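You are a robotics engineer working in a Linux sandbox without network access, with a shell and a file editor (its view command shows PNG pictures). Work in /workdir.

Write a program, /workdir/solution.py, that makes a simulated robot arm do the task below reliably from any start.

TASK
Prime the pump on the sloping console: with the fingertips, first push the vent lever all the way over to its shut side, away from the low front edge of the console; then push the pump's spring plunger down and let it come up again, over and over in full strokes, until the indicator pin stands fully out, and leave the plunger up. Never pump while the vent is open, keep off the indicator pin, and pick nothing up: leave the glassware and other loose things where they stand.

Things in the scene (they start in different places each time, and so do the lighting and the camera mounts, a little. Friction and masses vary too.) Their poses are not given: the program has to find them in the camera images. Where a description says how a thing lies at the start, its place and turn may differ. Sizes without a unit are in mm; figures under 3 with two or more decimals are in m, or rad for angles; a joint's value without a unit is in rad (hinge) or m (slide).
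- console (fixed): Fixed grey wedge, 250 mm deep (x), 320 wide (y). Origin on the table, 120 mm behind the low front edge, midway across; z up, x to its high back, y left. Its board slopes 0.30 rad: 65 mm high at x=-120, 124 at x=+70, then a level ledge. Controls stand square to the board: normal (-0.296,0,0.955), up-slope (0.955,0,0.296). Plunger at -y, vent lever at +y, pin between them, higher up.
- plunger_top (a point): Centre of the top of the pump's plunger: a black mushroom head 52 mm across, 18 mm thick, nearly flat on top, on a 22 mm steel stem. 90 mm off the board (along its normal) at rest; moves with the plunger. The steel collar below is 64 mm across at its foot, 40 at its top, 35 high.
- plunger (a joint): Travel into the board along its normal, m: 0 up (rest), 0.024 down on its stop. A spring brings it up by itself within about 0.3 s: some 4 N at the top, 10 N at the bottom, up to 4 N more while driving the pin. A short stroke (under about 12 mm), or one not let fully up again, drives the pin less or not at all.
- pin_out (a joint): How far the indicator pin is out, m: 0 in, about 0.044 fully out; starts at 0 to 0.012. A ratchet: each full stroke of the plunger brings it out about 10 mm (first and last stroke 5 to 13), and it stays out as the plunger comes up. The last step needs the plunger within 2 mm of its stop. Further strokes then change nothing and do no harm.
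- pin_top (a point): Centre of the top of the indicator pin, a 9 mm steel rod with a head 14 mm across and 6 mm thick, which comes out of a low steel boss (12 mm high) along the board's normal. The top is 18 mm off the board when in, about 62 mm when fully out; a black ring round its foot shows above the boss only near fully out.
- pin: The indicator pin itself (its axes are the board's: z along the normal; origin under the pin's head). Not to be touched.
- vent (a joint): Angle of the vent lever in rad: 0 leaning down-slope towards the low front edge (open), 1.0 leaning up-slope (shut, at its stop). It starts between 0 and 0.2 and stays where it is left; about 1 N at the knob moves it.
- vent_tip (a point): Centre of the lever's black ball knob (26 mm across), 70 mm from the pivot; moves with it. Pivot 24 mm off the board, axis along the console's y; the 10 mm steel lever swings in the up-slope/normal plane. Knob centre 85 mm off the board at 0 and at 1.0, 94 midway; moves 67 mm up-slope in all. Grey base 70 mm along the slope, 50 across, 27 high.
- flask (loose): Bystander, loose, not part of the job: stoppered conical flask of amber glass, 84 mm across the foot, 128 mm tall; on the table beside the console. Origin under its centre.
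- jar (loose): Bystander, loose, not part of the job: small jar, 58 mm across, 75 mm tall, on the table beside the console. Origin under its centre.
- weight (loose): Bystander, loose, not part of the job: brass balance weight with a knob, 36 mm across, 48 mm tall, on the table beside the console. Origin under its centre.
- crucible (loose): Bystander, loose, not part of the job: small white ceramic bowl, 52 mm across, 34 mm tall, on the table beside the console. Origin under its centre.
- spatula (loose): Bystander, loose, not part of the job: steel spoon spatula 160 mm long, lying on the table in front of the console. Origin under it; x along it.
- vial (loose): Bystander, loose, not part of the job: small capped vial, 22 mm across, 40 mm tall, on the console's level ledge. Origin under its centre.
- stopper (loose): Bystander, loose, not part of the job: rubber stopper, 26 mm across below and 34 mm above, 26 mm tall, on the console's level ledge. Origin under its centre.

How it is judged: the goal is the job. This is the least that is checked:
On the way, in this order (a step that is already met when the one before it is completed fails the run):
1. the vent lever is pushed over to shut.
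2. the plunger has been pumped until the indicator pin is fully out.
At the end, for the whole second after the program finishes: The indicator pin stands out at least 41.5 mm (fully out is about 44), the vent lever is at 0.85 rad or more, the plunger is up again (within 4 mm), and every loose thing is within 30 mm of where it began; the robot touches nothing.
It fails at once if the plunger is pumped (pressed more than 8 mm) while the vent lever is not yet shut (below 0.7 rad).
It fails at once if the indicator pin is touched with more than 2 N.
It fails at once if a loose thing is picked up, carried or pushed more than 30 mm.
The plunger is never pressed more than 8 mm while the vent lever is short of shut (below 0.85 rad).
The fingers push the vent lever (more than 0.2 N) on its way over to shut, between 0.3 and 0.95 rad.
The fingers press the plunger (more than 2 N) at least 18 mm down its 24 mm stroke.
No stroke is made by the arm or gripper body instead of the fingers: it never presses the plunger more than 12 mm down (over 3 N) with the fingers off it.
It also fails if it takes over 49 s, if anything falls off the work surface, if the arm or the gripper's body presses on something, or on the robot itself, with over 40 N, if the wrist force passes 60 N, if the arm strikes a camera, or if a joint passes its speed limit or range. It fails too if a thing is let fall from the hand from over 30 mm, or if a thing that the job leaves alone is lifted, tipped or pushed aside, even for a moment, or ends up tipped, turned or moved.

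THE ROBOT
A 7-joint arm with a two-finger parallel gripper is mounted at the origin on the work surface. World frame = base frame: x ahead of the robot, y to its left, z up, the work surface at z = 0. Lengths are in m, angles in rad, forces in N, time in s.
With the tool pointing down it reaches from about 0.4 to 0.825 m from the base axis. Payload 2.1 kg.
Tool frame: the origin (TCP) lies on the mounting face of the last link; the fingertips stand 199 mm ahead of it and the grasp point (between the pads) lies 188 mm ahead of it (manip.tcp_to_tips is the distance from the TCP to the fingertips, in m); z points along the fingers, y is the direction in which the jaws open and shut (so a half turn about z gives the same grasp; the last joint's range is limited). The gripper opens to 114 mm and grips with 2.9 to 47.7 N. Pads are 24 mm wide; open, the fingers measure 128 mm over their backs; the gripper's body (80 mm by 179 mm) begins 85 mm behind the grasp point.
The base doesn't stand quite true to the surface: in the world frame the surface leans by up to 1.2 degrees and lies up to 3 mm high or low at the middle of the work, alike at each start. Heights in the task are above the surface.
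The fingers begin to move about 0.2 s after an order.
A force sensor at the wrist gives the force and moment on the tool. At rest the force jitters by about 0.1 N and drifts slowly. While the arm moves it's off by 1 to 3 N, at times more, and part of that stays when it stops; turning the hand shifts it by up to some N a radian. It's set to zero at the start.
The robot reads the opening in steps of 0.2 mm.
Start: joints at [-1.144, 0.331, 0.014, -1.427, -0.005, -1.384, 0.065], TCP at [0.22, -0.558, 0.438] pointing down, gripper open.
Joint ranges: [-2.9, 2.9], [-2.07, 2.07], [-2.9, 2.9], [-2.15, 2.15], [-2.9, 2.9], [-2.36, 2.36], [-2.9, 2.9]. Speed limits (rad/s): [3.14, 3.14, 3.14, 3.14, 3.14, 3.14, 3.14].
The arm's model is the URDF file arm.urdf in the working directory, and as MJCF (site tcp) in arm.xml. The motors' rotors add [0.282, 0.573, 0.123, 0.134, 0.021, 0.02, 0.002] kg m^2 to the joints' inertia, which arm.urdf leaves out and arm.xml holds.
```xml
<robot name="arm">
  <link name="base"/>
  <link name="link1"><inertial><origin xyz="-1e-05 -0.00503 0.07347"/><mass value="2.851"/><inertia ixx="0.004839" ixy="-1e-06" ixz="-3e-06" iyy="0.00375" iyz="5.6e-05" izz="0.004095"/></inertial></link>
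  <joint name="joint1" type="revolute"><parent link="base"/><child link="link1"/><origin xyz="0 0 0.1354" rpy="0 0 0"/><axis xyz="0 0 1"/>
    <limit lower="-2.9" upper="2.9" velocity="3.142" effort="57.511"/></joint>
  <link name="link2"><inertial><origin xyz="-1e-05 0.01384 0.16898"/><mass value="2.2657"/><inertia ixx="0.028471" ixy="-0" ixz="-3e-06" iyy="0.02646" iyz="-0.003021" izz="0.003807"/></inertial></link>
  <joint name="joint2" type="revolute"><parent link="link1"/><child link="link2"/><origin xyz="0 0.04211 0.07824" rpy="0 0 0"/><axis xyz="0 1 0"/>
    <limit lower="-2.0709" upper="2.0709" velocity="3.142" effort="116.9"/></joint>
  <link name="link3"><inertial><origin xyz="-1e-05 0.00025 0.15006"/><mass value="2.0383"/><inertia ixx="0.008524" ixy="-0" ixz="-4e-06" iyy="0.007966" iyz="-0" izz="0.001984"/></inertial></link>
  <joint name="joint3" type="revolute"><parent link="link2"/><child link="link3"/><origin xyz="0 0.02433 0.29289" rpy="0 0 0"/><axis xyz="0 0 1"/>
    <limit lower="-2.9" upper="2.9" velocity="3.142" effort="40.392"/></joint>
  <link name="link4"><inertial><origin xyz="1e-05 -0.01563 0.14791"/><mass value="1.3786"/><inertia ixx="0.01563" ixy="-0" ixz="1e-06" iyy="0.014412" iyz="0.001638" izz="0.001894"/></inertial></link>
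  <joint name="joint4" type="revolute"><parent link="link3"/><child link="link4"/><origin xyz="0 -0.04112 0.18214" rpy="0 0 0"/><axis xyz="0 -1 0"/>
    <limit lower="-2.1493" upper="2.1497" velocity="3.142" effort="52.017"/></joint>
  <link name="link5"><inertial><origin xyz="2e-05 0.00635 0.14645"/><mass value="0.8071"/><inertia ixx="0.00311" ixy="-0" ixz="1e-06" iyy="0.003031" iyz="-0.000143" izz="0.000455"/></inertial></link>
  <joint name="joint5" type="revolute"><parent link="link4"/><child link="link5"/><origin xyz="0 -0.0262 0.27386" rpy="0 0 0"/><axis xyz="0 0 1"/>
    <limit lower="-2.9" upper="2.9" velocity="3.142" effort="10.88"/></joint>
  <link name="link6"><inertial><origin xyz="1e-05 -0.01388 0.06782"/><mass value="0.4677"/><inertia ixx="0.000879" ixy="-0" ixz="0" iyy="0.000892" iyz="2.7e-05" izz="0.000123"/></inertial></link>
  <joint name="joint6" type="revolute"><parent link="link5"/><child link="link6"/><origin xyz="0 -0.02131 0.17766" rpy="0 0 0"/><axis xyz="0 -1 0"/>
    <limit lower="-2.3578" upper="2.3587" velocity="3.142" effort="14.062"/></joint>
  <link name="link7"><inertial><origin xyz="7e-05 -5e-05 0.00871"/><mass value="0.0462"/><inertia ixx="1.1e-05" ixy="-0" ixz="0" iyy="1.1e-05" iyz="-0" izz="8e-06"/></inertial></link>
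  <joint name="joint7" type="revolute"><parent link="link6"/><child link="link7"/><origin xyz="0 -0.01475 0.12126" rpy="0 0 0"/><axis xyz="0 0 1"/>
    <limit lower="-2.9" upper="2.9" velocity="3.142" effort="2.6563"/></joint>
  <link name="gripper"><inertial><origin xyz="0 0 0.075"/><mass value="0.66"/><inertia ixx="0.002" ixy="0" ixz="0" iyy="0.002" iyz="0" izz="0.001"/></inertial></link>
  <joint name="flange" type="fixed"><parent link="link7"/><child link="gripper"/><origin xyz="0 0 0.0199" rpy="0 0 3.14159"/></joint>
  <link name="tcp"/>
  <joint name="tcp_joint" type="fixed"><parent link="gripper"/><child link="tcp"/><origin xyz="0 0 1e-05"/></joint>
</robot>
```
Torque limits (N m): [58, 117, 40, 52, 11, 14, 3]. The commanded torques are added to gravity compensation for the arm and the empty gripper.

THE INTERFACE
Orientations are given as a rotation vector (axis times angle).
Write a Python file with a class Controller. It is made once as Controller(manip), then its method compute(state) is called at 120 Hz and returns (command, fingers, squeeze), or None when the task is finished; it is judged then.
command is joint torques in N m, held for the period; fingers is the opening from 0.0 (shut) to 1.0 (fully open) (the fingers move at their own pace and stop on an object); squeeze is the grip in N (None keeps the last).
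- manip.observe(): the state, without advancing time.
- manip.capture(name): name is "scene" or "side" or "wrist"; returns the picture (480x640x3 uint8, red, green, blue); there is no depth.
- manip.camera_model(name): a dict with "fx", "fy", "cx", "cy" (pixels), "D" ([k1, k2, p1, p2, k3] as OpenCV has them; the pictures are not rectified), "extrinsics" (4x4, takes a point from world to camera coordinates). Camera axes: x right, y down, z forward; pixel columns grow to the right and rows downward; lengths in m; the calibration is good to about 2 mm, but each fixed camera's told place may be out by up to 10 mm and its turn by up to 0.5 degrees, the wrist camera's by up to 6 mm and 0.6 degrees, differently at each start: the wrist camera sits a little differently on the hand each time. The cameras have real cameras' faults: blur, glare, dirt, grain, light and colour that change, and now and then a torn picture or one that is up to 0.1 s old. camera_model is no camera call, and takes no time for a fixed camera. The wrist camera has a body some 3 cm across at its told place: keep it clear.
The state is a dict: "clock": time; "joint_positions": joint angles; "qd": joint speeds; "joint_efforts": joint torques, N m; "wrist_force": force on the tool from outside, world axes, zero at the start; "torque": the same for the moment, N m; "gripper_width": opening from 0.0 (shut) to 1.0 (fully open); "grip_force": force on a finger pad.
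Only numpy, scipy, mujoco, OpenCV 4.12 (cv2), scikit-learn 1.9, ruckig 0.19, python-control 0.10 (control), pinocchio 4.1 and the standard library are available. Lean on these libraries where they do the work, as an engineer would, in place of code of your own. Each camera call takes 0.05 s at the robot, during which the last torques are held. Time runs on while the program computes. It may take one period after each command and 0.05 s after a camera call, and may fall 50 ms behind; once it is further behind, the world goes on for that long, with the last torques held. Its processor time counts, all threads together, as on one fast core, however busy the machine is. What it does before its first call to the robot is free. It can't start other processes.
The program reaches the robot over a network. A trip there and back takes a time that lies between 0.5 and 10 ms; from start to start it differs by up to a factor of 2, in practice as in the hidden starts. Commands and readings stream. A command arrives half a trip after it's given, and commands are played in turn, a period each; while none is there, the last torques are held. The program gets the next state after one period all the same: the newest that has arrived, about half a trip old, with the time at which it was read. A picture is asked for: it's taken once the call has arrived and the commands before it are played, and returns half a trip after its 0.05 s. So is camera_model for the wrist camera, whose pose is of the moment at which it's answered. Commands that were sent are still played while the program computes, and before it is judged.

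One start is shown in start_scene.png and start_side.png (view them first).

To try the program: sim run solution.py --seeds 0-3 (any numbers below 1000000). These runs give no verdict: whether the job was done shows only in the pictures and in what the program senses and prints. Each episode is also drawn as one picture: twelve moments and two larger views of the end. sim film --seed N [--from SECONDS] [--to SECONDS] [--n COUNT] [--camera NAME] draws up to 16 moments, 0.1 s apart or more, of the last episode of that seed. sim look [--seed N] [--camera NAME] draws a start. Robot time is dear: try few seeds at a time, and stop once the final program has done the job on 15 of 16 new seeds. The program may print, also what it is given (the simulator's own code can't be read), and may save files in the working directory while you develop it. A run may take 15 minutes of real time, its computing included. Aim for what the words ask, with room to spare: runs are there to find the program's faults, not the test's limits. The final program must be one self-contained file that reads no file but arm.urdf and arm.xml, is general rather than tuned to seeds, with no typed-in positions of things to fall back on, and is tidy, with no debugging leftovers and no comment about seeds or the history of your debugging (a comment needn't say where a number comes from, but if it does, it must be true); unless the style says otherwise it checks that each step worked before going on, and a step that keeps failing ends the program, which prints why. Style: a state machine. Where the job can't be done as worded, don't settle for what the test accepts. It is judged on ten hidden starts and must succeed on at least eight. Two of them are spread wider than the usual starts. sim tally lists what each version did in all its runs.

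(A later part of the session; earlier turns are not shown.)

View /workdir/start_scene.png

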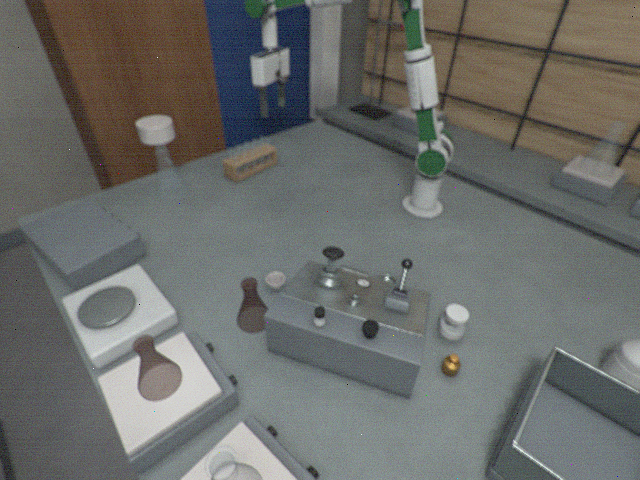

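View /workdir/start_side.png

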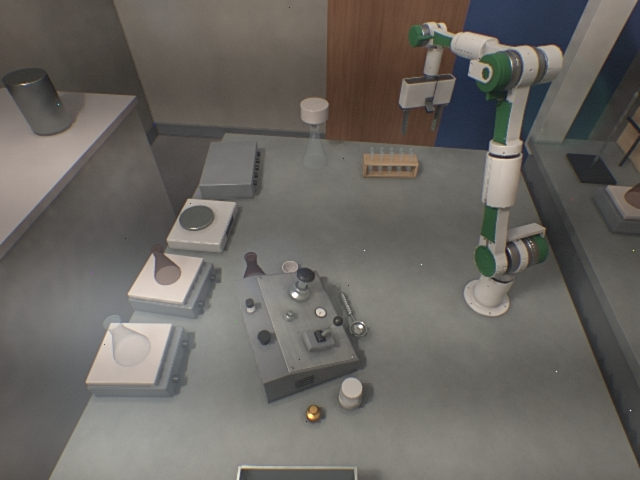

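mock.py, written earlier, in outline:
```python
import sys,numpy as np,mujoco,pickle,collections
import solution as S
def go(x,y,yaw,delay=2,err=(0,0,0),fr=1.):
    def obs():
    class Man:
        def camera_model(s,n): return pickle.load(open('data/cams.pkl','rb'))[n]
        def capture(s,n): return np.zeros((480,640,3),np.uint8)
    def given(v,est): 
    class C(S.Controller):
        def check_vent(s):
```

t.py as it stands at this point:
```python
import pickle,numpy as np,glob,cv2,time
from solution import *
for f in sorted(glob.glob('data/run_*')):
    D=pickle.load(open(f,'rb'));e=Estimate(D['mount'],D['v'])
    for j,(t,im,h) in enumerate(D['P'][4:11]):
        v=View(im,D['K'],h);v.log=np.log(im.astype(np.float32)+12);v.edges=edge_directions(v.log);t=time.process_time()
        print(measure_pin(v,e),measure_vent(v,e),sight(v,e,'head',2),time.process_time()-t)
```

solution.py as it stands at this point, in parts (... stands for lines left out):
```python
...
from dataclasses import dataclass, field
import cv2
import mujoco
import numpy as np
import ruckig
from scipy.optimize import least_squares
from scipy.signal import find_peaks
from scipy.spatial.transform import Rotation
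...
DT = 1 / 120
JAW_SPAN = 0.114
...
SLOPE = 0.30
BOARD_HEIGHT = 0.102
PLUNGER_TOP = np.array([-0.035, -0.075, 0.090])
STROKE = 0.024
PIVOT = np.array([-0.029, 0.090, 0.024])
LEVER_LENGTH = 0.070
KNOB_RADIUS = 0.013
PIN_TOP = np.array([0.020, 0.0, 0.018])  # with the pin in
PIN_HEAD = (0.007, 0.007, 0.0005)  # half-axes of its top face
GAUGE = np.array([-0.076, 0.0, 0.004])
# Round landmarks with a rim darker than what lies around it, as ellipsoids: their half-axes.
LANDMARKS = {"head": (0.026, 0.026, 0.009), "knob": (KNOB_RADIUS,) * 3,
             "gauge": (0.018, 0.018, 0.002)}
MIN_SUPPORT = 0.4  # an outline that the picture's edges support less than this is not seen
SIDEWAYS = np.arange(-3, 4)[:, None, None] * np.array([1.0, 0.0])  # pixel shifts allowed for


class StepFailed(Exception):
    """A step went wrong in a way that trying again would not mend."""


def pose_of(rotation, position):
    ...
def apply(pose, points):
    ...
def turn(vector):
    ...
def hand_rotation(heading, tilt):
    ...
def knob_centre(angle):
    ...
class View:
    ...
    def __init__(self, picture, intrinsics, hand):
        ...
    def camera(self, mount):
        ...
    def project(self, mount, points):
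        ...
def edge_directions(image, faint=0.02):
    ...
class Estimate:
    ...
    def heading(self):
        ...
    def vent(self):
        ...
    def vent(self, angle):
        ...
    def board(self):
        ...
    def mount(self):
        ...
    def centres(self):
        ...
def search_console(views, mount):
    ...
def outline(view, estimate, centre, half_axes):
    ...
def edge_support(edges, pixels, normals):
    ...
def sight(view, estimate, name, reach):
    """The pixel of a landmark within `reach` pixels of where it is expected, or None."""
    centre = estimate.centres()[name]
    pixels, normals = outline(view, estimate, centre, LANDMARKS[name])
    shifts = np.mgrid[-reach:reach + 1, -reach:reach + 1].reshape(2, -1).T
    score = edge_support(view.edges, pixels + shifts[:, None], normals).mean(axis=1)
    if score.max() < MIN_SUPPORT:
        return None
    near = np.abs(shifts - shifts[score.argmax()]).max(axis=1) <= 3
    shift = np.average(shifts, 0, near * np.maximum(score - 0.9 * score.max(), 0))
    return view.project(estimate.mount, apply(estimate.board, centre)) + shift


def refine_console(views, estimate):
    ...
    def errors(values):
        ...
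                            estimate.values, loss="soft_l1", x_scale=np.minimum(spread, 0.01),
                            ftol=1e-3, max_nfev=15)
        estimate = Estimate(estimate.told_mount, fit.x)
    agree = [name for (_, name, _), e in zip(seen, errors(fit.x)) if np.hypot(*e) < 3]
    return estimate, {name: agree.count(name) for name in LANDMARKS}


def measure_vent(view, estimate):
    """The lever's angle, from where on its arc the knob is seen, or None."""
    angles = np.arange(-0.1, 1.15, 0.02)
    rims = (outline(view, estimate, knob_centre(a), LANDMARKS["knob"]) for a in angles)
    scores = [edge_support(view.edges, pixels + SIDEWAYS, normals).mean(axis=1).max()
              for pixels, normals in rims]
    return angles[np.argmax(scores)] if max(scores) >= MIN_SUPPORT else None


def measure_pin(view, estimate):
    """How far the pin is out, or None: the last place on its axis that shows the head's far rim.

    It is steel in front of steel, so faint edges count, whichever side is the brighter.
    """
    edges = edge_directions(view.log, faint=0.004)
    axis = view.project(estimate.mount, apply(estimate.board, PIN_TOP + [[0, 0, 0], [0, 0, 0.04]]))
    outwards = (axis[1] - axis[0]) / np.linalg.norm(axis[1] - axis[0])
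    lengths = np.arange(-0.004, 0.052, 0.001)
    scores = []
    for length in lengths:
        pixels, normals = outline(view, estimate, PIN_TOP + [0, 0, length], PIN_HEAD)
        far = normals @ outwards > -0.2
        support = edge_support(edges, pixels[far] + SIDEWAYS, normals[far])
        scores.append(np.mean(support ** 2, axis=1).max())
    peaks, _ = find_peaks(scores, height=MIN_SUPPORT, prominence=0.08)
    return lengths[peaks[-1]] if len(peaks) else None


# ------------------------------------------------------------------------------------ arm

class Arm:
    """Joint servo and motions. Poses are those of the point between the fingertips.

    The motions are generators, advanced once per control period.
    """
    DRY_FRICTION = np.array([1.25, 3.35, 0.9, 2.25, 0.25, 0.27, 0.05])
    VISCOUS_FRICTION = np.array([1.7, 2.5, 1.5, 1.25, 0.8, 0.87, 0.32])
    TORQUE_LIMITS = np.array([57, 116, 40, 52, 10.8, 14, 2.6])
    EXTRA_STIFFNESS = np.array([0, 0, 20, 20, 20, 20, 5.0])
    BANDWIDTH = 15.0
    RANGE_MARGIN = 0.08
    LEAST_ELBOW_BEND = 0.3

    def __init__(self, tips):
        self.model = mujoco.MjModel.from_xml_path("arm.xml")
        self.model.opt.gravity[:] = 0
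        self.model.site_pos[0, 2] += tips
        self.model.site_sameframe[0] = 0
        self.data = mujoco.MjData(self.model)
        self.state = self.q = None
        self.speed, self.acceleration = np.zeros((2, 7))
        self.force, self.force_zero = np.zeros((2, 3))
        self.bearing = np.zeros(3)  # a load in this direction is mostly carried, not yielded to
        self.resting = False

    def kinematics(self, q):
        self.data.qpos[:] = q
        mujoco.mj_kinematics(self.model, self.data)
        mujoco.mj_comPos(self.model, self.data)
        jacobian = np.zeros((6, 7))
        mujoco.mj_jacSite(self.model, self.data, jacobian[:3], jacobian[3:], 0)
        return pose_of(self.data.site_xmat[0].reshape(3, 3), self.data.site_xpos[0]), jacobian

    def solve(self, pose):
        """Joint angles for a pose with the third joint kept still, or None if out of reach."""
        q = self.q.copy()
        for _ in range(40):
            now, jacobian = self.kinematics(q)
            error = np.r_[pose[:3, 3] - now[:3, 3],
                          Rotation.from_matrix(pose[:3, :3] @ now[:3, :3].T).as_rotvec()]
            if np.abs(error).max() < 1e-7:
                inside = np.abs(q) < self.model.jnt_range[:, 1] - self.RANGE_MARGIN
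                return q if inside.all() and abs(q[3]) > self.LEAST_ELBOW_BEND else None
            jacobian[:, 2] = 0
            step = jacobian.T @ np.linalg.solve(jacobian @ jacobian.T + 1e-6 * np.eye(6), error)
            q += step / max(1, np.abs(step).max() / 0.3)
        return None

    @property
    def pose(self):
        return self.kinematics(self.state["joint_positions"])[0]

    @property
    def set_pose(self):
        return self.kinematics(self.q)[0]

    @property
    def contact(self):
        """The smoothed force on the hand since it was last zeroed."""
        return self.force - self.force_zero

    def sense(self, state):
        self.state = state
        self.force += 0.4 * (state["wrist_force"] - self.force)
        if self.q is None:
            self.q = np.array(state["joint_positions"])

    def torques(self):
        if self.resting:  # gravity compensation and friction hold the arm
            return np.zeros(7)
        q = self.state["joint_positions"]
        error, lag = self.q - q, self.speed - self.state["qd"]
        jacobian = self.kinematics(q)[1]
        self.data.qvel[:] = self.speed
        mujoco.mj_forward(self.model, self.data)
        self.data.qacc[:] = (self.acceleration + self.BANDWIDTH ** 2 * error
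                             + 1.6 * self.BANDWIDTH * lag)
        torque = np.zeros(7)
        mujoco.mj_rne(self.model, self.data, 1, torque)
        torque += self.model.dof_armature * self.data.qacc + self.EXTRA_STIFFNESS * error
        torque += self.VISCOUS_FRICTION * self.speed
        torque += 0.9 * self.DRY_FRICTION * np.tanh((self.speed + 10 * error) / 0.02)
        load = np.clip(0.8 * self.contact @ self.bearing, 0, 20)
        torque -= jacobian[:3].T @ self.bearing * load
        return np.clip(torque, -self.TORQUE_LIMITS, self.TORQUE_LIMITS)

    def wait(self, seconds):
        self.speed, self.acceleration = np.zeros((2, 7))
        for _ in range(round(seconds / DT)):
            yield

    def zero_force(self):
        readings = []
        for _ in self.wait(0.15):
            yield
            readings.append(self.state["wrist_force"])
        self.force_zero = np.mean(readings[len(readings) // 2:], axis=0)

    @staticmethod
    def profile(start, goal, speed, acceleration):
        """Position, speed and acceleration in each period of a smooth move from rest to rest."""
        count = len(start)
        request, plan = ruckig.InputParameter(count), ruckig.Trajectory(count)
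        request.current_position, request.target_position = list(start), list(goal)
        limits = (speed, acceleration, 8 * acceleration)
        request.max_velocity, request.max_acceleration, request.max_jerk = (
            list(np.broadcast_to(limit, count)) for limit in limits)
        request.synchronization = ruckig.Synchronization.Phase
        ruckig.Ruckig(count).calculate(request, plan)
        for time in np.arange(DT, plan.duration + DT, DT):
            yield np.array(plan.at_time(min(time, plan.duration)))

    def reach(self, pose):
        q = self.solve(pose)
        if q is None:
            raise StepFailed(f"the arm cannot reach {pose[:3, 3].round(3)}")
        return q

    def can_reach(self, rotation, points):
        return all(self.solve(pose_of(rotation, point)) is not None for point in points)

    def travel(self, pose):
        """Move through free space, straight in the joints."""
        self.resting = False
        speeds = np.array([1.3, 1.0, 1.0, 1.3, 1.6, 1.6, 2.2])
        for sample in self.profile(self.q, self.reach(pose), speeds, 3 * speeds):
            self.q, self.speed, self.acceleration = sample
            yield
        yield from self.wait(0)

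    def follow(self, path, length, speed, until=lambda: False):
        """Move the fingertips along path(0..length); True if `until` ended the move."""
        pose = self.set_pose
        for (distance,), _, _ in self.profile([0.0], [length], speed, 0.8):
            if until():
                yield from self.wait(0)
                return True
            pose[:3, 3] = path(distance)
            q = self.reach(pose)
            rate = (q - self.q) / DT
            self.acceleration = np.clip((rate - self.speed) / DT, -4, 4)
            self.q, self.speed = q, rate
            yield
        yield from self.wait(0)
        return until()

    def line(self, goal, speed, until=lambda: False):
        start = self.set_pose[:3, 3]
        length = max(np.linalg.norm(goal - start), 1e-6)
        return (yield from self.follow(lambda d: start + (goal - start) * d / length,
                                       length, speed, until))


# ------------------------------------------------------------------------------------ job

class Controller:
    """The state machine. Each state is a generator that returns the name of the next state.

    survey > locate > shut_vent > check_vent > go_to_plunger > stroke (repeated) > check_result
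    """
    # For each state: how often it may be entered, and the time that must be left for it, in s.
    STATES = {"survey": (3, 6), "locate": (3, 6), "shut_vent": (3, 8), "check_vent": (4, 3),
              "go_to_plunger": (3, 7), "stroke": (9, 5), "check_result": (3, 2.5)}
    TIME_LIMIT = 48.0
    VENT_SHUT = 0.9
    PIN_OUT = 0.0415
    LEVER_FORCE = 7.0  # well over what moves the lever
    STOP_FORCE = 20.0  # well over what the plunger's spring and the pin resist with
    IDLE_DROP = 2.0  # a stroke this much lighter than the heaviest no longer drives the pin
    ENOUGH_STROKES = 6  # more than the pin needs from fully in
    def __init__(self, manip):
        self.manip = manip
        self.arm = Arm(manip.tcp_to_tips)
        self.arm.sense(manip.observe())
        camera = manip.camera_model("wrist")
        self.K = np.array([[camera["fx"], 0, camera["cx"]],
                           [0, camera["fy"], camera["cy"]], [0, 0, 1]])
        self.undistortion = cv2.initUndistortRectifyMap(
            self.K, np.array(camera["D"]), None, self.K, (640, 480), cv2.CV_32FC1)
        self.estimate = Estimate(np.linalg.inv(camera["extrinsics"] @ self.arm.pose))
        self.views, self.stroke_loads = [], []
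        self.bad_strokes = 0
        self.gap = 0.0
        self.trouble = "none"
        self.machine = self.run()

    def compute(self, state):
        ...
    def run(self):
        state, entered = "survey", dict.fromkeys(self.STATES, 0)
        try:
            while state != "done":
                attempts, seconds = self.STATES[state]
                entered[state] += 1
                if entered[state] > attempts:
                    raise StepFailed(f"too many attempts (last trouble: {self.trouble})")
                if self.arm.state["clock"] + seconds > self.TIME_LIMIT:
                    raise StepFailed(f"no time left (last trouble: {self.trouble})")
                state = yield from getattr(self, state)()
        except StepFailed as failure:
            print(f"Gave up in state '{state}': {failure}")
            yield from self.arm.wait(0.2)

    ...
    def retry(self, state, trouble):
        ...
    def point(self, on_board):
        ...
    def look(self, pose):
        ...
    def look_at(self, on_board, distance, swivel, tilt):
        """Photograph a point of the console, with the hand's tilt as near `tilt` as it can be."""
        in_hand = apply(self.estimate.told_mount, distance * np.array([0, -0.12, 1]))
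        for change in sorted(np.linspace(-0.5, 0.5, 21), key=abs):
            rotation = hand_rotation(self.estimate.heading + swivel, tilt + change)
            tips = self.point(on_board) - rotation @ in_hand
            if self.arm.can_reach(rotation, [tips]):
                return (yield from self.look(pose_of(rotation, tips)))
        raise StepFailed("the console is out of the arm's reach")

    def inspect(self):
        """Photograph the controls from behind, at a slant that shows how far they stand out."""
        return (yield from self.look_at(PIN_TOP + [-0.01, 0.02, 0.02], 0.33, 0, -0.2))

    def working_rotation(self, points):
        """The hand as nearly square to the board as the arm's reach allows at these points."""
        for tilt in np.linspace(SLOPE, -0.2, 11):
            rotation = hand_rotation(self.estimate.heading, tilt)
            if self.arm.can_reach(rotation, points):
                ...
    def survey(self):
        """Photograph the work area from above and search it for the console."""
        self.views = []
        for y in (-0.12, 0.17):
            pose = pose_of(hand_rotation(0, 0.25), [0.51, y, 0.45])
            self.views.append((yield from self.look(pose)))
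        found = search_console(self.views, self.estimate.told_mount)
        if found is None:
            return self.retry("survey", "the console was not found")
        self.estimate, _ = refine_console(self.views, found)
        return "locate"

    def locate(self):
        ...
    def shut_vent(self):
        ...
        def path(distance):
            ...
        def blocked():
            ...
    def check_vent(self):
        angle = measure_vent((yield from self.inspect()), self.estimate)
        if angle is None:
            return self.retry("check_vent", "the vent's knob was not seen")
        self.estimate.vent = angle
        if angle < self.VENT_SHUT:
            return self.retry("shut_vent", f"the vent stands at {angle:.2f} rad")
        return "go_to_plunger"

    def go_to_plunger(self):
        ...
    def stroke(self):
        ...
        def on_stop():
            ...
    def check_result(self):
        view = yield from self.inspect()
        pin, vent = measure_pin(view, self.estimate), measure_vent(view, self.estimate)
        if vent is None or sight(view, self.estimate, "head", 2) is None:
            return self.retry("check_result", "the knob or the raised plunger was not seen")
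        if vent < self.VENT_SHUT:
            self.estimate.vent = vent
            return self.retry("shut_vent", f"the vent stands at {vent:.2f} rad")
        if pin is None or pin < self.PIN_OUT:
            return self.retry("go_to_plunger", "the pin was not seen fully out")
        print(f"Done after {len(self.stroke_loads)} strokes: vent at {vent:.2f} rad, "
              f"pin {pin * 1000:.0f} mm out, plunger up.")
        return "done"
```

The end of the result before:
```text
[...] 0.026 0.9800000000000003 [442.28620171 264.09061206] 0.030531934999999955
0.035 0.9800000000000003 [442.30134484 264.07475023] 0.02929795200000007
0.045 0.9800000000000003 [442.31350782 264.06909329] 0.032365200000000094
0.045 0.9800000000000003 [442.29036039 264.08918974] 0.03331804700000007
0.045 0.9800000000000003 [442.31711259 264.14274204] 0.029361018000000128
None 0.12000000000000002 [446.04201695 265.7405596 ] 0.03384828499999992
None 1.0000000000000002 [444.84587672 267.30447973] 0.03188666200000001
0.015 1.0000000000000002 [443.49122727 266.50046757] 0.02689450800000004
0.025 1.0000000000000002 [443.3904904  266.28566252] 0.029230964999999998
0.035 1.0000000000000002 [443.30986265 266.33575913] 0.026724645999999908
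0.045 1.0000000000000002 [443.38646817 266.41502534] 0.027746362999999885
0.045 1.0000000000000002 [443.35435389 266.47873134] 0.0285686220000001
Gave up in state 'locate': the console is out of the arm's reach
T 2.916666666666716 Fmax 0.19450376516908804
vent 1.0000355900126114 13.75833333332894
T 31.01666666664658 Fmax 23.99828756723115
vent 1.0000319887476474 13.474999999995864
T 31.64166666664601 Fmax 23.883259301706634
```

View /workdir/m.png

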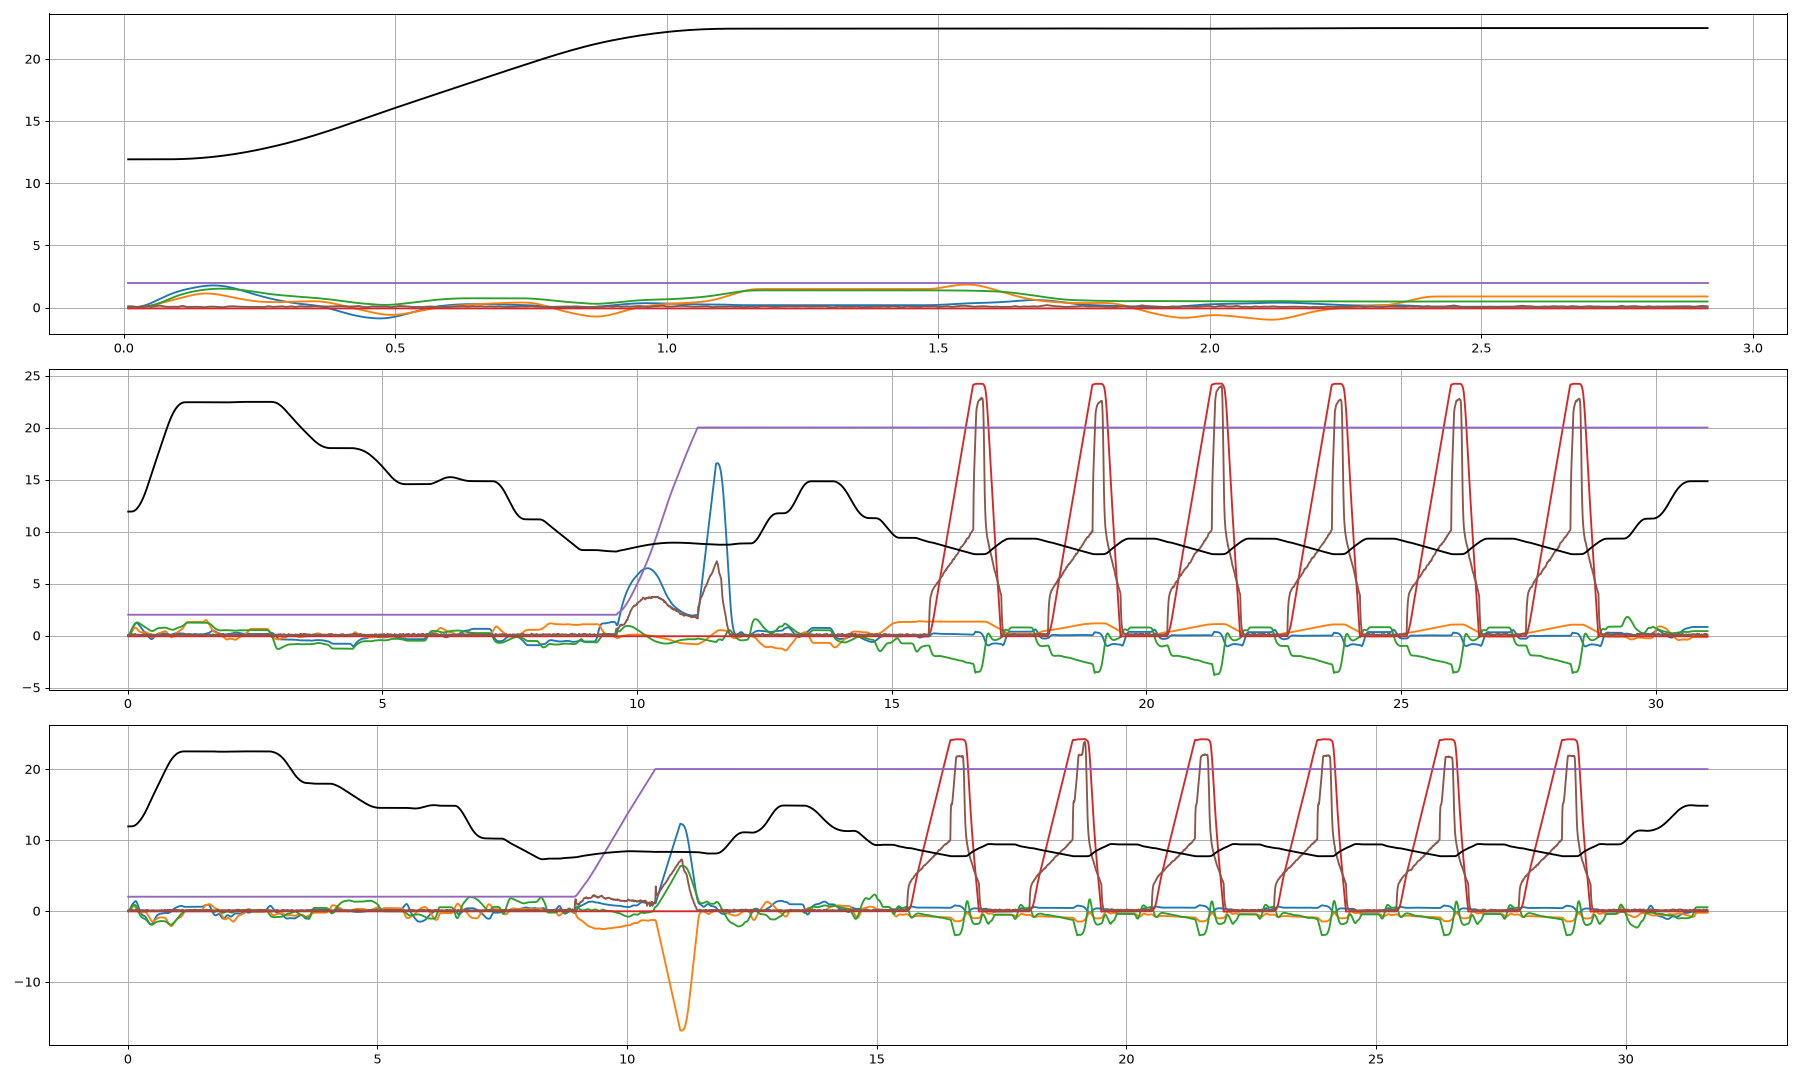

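```bash
cd /workdir; python - <<'E'
s=open('solution.py').read()
def rep(a,b):
    global s
    assert s.count(a)==1,a
    s=s.replace(a,b)
rep('''        """Photograph a point of the console, with the hand's tilt as near `tilt` as it can be."""
''','''        """Photograph a point of the console, leaning the hand out or in if the reach needs it."""
        target = self.point(on_board)
        lean_axis = np.array([target[1], -target[0], 0]) / np.hypot(*target[:2])
''')
rep('''        for change in sorted(np.linspace(-0.5, 0.5, 21), key=abs):
            rotation = hand_rotation(self.estimate.heading + swivel, tilt + change)
            tips = self.point(on_board) - rotation @ in_hand
''','''        wanted = hand_rotation(self.estimate.heading + swivel, tilt)
        for lean in sorted(np.linspace(-0.5, 0.5, 21), key=abs):
            rotation = turn(lean * lean_axis) @ wanted
            tips = target - rotation @ in_hand
''')
rep('''        for y in (-0.12, 0.17):
            pose = pose_of(hand_rotation(0, 0.25), [0.51, y, 0.45])''','''        x = (0.51, 0.58, 0.46)[self.entered["survey"] - 1]  # each attempt from other viewpoints
        for y in (-0.12, 0.17):
            pose = pose_of(hand_rotation(0, 0.25), [x, y, 0.45])''')
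rep('''        state, entered = "survey", dict.fromkeys(self.STATES, 0)''','''        state = "survey"''')
rep('''                entered[state] += 1
                if entered[state] > attempts:''','''                self.entered[state] += 1
                if self.entered[state] > attempts:''')
rep('''        self.machine = self.run()''','''        self.entered = dict.fromkeys(self.STATES, 0)
        self.machine = self.run()''')
open('solution.py','w').write(s)
E
cat > t.py <<'E'
import mock,numpy as np,itertools
from multiprocessing import Pool
import io,contextlib
def f(a):
    r,b,y=a;o=io.StringIO()
    with contextlib.redirect_stdout(o): L=mock.go(r*np.cos(b),r*np.sin(b),b+y)
    return a,o.getvalue().replace('\n',' | '),L[:,7].min().round(3)
with Pool(4) as p:
    for r in p.map(f,list(itertools.product((.47,.62,.78),(-.5,.55),(-.8,0,.8)))): print(r)
E
python t.py
```

```text
((0.47, -0.5, -0.8), 'vent 1.000029553556273 14.083333333328644 | T 30.91666666664667 Fmax 24.872647545956305 | ', np.float64(0.147))
((0.47, -0.5, 0), 'vent 1.0000358732903476 13.783333333328917 | T 30.966666666646624 Fmax 24.5583934706686 | ', np.float64(0.157))
((0.47, -0.5, 0.8), "Gave up in state 'shut_vent': the control is out of the arm's reach | T 7.233333333334057 Fmax 0.19592950829050917 | ", np.float64(0.238))
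((0.47, 0.55, -0.8), 'vent 1.0000296332357579 13.791666666662243 | T 30.62499999998027 Fmax 24.529537955564866 | ', np.float64(0.147))
((0.47, 0.55, 0), 'vent 1.0000358945915038 13.75833333332894 | T 30.941666666646647 Fmax 24.144683812188156 | ', np.float64(0.157))
((0.47, 0.55, 0.8), "Gave up in state 'shut_vent': the control is out of the arm's reach | T 6.6333333333339635 Fmax 0.19461946075649975 | ", np.float64(0.238))
((0.62, -0.5, -0.8), 'vent 1.0000315119336467 13.858333333328849 | T 32.20833333331216 Fmax 24.548782917173583 | ', np.float64(0.147))
((0.62, -0.5, 0), 'vent 1.000025442083324 14.608333333328167 | T 32.99999999997811 Fmax 23.53719437102484 | ', np.float64(0.149))
((0.62, -0.5, 0.8), 'vent 1.0000257414564324 14.499999999994932 | T 32.71666666664503 Fmax 22.724100662065723 | ', np.float64(0.148))
((0.62, 0.55, -0.8), 'vent 1.0000314007574602 13.608333333329076 | T 31.941666666645737 Fmax 23.409363611416985 | ', np.float64(0.147))
((0.62, 0.55, 0), 'vent 1.0000255158393976 14.591666666661515 | T 32.99166666664478 Fmax 23.43400884321545 | ', np.float64(0.149))
((0.62, 0.55, 0.8), 'vent 1.000025747764071 13.649999999995705 | T 31.891666666645783 Fmax 22.685114658038025 | ', np.float64(0.148))
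((0.78, -0.5, -0.8), 'vent 1.0000293645477514 14.20833333332853 | T 33.23333333331123 Fmax 22.64151471302818 | ', np.float64(0.147))
((0.78, -0.5, 0), 'vent 1.0000218579976974 15.141666666661015 | T 34.024999999977176 Fmax 24.871598891059946 | ', np.float64(0.148))
((0.78, -0.5, 0.8), 'vent 1.0000206871413961 15.324999999994182 | T 34.10833333331043 Fmax 22.5806132029632 | ', np.float64(0.148))
((0.78, 0.55, -0.8), 'vent 1.0000292531308284 14.066666666661993 | T 33.05833333331139 Fmax 22.51834859485848 | ', np.float64(0.147))
((0.78, 0.55, 0), 'vent 1.0000218388307223 15.141666666661015 | T 34.04999999997715 Fmax 24.882563953373303 | ', np.float64(0.148))
((0.78, 0.55, 0.8), 'vent 1.000020700112073 14.808333333327985 | T 33.59166666664424 Fmax 22.614926349793866 | ', np.float64(0.148))
```

```bash
cd /workdir; mkdir -p old; mv data/run_* old/; cat > sheet.py <<'E'
import pickle,numpy as np,glob,cv2,sys
from solution import *
fs=sorted(glob.glob('data/run_*'))[-int(sys.argv[1]):];tiles=[]
for f in fs:
    D=pickle.load(open(f,'rb'));e=Estimate(D['mount'],D['v']);t,im,h=D['P'][-1];v=View(im,D['K'],h)
    c=cv2.cvtColor(cv2.resize(im.astype(np.uint8),None,fx=2,fy=2),cv2.COLOR_GRAY2BGR)
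    for ce,ax in [(PIN_TOP+[0,0,.044],PIN_HEAD),(knob_centre(1),LANDMARKS['knob']),(e.centres()['head'],LANDMARKS['head'])]:
        for q in outline(v,e,ce,ax)[0][::4]:cv2.circle(c,tuple(np.rint(2*q+.5).astype(int)),1,(0,0,255))
    c=cv2.resize(c[200:640,340:1000],(495,330));cv2.putText(c,str(e.values[[0,1,3]].round(2)),(5,20),0,.6,(0,255,255));tiles.append(c)
    L=D['L'];B=e.board;p=(L[:,1:4]-B[:3,3])@B[:3,:3]
    m=(p[:,2]<.085)&(p[:,1]<-.05);ml=(p[:,2]<.09)&(p[:,1]>.05)
    print(e.values[[0,1,3]].round(2),'stop depth %.1f'%((.09-p[m,2].min())*1e3),'lateral %.1f'%(np.abs(p[m,:2]-PLUNGER_TOP[:2]).max()*1e3),'lever lat %.1f'%(np.abs(p[ml,1]-.09).max()*1e3),'pin dist %.0f'%(np.linalg.norm(p-PIN_TOP-[0,0,.044],axis=1).min()*1e3),'min z %.3f'%L[:,3].min())
while len(tiles)%4:tiles.append(tiles[0]*0)
cv2.imwrite('m.png',np.vstack([np.hstack(tiles[i:i+4]) for i in range(0,len(tiles),4)]))
E
cat solution.py tail.py > dev.py; sim run dev.py --seeds 5,11,12,14; python sheet.py 4
```

View /workdir/m.png

```text
seed 5: ran (31.95 s, 0.31 s of it while the program computed)
  peaks (forces smoothed over 0.04 s; joint_speed as a share of its limit): {'wrist_N': 25.59, 'joint_speed': 0.72}
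  printed:
    located 7.5 [ 0.6815  0.102   0.1    -0.2102 -0.0115 -0.0083  0.132  -0.0006  0.004   0.0002 -0.001  -0.0019 -0.004 ]
    Done after 5 strokes: vent at 0.98 rad, pin 46 mm out, plunger up.
    loads [ 9.6 10.5 10.6 10.4  7.6]
seed 11: ran (40.33 s, 0.33 s of it while the program computed)
  peaks (forces smoothed over 0.04 s; joint_speed as a share of its limit): {'wrist_N': 24.13, 'joint_speed': 0.73}
  printed:
    located 7.6 [ 0.5721 -0.1136  0.1041  0.6674 -0.0071 -0.0125  0.1739 -0.0005 -0.0034 -0.0016  0.0029 -0.0074 -0.0009]
    27.6 s: the pin was not seen fully out
    33.2 s: the pin was not seen fully out
    38.8 s: the pin was not seen fully out
    Gave up in state 'go_to_plunger': too many attempts (last trouble: the pin was not seen fully out)
    loads [10.6 10.6 10.5  8.   7.8  8.2]
seed 12: ran (30.44 s, 0.31 s of it while the program computed)
  peaks (forces smoothed over 0.04 s; joint_speed as a share of its limit): {'wrist_N': 22.88, 'joint_speed': 0.73}
  printed:
    located 7.2 [ 0.5319  0.104   0.0998 -0.6223 -0.013  -0.0036  0.1062  0.0005 -0.0003  0.0055 -0.0011  0.004  -0.0012]
    Done after 5 strokes: vent at 0.96 rad, pin 46 mm out, plunger up.
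    loads [10.4 10.5 10.7 10.5  7.6]
seed 14: ran (31.11 s, 0.33 s of it while the program computed)
  peaks (forces smoothed over 0.04 s; joint_speed as a share of its limit): {'wrist_N': 25.31, 'joint_speed': 0.72}
  printed:
    located 7.6 [ 0.5363 -0.121   0.1042  0.4193 -0.0109 -0.0067  0.1233 -0.0001 -0.0033  0.0011 -0.0024  0.0014 -0.0016]
    Done after 5 strokes: vent at 0.98 rad, pin 45 mm out, plunger up.
    loads [10.4 10.7 10.5 10.5  7.5]
seed 5 drawn, picture: /workdir/pics/film_10_5.png
seed 11 drawn, picture: /workdir/pics/film_10_11.png
seed 12 drawn, picture: /workdir/pics/film_10_12.png
seed 14 drawn, picture: /workdir/pics/film_10_14.png
4 run
[ 0.54 -0.12  0.42] stop depth 23.9 lateral 1.8 lever lat 1.5 pin dist 91 min z 0.158
[ 0.68  0.1  -0.21] stop depth 23.3 lateral 1.6 lever lat 2.5 pin dist 92 min z 0.146
[ 0.53  0.1  -0.62] stop depth 23.3 lateral 642.4 lever lat 1.6 pin dist 93 min z 0.144
[ 0.57 -0.11  0.67] stop depth 23.7 lateral 0.9 lever lat 2.6 pin dist 94 min z 0.154
```

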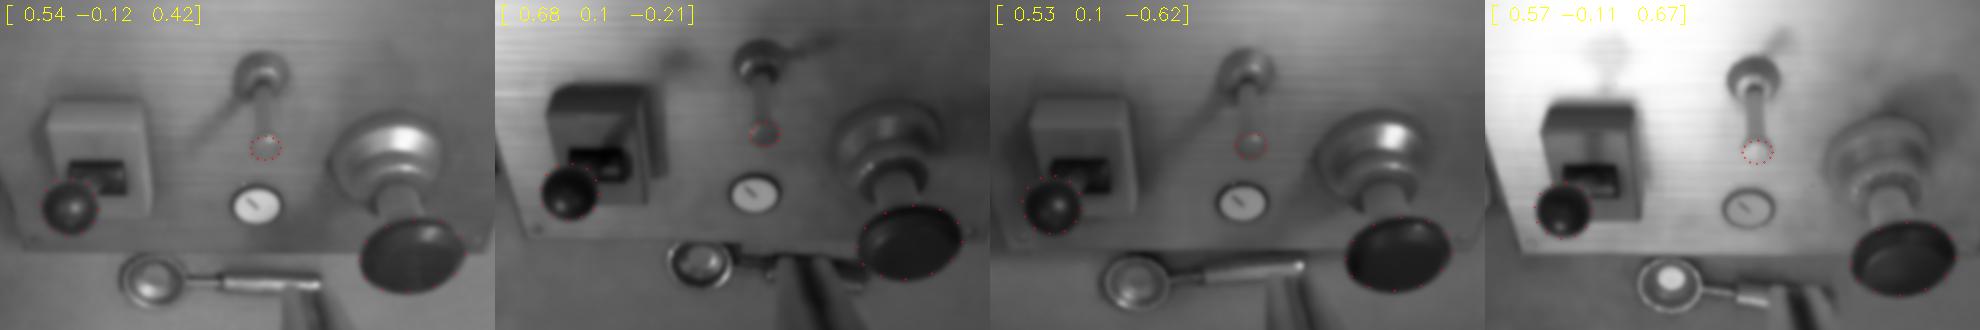

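```bash
cd /workdir; python - <<'E'
s=open('solution.py').read()
def rep(a,b):
    global s
    assert s.count(a)==1,a
    s=s.replace(a,b)
rep('''    def inspect(self):
        """Photograph the controls from behind, at a slant that shows how far they stand out."""
        return (yield from self.look_at(PIN_TOP + [-0.01, 0.02, 0.02], 0.33, 0, -0.2))
''','''    def inspect(self, attempt=1):
        """Photograph the controls from behind, at a slant that shows how far they stand out.

        Glare depends on the viewpoint, so each attempt takes the next one.
        """
        swivel = self.SWIVELS[(attempt - 1) % len(self.SWIVELS)]
        return (yield from self.look_at(PIN_TOP + [-0.01, 0.02, 0.02], 0.33, swivel, -0.2))
''')
rep('''    TIME_LIMIT = 48.0
''','''    TIME_LIMIT = 48.0
    SWIVELS = (0.0, 0.7, -0.7)
''')
rep('''"go_to_plunger": (3, 7), "stroke": (9, 5), "check_result": (3, 2.5)}''','''"go_to_plunger": (3, 6), "stroke": (9, 3.5), "check_result": (6, 3)}''')
rep('''        angle = measure_vent((yield from self.inspect()), self.estimate)
''','''        view = yield from self.inspect(self.entered["check_vent"])
        angle = measure_vent(view, self.estimate)
''')
rep('''        view = yield from self.inspect()
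        pin,''','''        attempt = self.entered["check_result"]
        view = yield from self.inspect(attempt)
        pin,''')
rep('''            return self.retry("go_to_plunger", "the pin was not seen fully out")''','''            return self.retry("check_result" if attempt % len(self.SWIVELS) else "go_to_plunger",
                              "the pin was not seen fully out")''')
rep('''SIDEWAYS = np.arange(-3, 4)[:, None, None] * np.array([1.0, 0.0])  # pixel shifts allowed for
''','')
rep('''def measure_vent(view, estimate):''','''def track_in_picture(view, estimate, start, end):
    """The picture's direction from one board point to another, and small shifts across it."""
    pixels = view.project(estimate.mount, apply(estimate.board, np.array([start, end])))
    along = (pixels[1] - pixels[0]) / np.linalg.norm(pixels[1] - pixels[0])
    return along, np.arange(-3, 4)[:, None, None] * np.array([along[1], -along[0]])


def measure_vent(view, estimate):''')
rep('''    angles = np.arange(-0.1, 1.15, 0.02)
''','''    _, shifts = track_in_picture(view, estimate, knob_centre(0.8), knob_centre(1))
    angles = np.arange(-0.1, 1.15, 0.02)
''')
rep('pixels + SIDEWAYS','pixels + shifts')
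rep('pixels[far] + SIDEWAYS','pixels[far] + shifts')
rep('''    axis = view.project(estimate.mount, apply(estimate.board, PIN_TOP + [[0, 0, 0], [0, 0, 0.04]]))
    outwards = (axis[1] - axis[0]) / np.linalg.norm(axis[1] - axis[0])
''','''    outwards, shifts = track_in_picture(view, estimate, PIN_TOP, PIN_TOP + [0, 0, 0.04])
''')
open('solution.py','w').write(s)
t=open('sheet.py').read().replace("m=(p[:,2]<.085)&","m=(L[:,0]>8)&(p[:,2]<.085)&");open('sheet.py','w').write(t)
E
cat > t.py <<'E'
import pickle,numpy as np,glob,cv2,time
from solution import *
for f in sorted(glob.glob('old/run_*')+glob.glob('data/run_*')):
    D=pickle.load(open(f,'rb'));e=Estimate(D['mount'],D['v']);o=[];V=[]
    for j,(t,im,h) in enumerate(D['P']):
        v=View(im,D['K'],h);v.log=np.log(im.astype(np.float32)+12);v.edges=edge_directions(v.log);V.append(v)
        if j>3:o.append((measure_pin(v,e),round(float(measure_vent(v,e)),2)))
    e0=Estimate(D['mount'],D['E'][0])
    print(refine_console(V[:5],e0)[1],[(a and round(a*1e3),b) for a,b in o])
E
python t.py; cat solution.py tail.py > dev.py; sim run dev.py --seeds 11,8,21; python sheet.py 3
```

View /workdir/m.png

```text
{'head': 4, 'knob': 5, 'gauge': 3} [(None, 0.1), (None, 0.98), (45, 0.98)]
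{'head': 5, 'knob': 5, 'gauge': 5} [(4, 0.08), (3, 0.98), (46, 0.98)]
{'head': 5, 'knob': 5, 'gauge': 4} [(None, 0.1), (None, 0.96), (46, 0.96)]
{'head': 4, 'knob': 5, 'gauge': 4} [(7, 0.16), (7, 0.98), (41, 0.98), (41, 0.98), (41, 0.98)]
{'head': 5, 'knob': 5, 'gauge': 5} [(31, 0.02), (12, 0.98), (26, 0.98), (35, 0.98), (45, 0.98), (45, 0.98), (45, 0.98), (45, 0.98)]
{'head': 5, 'knob': 5, 'gauge': 3} [(None, 0.12), (None, 1.0), (15, 1.0), (25, 1.0), (35, 1.0), (45, 1.0), (45, 1.0), (45, 1.0)]
seed 11: ran (30.07 s, 0.33 s of it while the program computed)
  peaks (forces smoothed over 0.04 s; joint_speed as a share of its limit): {'wrist_N': 24.13, 'joint_speed': 0.73}
  printed:
    located 7.6 [ 0.5721 -0.1136  0.1041  0.6674 -0.0071 -0.0125  0.1739 -0.0005 -0.0034 -0.0016  0.0029 -0.0074 -0.0009]
    27.6 s: the pin was not seen fully out
    Done after 4 strokes: vent at 0.98 rad, pin 42 mm out, plunger up.
    loads [10.6 10.6 10.5  8. ]
seed 8: ran (32.35 s, 0.3 s of it while the program computed)
  peaks (forces smoothed over 0.04 s; joint_speed as a share of its limit): {'wrist_N': 23.91, 'joint_speed': 0.75}
  printed:
    located 7.6 [ 0.6197  0.1117  0.1015  0.1206 -0.0129 -0.01    0.0499  0.0028 -0.001   0.0001  0.002  -0.0041 -0.0044]
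    Done after 5 strokes: vent at 0.98 rad, pin 45 mm out, plunger up.
    loads [10.3 10.5 10.3 10.5  7.5]
seed 21: ran (35.65 s, 0.33 s of it while the program computed)
  peaks (forces smoothed over 0.04 s; joint_speed as a share of its limit): {'wrist_N': 22.6, 'joint_speed': 0.74}
  printed:
    located 7.6 [ 0.4927 -0.0357  0.103  -0.1694 -0.0111 -0.0048  0.0449  0.0005  0.001   0.0017 -0.0018 -0.0045 -0.0004]
    13.2 s: the vent stands at 0.38 rad
    Done after 5 strokes: vent at 0.98 rad, pin 46 mm out, plunger up.
    loads [10.3 10.7 10.5  9.2  7.8]
seed 8 drawn, picture: /workdir/pics/film_13_8.png
seed 11 drawn, picture: /workdir/pics/film_13_11.png
seed 21 drawn, picture: /workdir/pics/film_13_21.png
3 run
[ 0.57 -0.11  0.67] stop depth 23.7 lateral 0.8 lever lat 2.6 pin dist 94 min z 0.154
[0.62 0.11 0.12] stop depth 25.2 lateral 2.0 lever lat 3.5 pin dist 91 min z 0.143
[ 0.49 -0.04 -0.17] stop depth 23.0 lateral 0.7 lever lat 2.1 pin dist 92 min z 0.156
```

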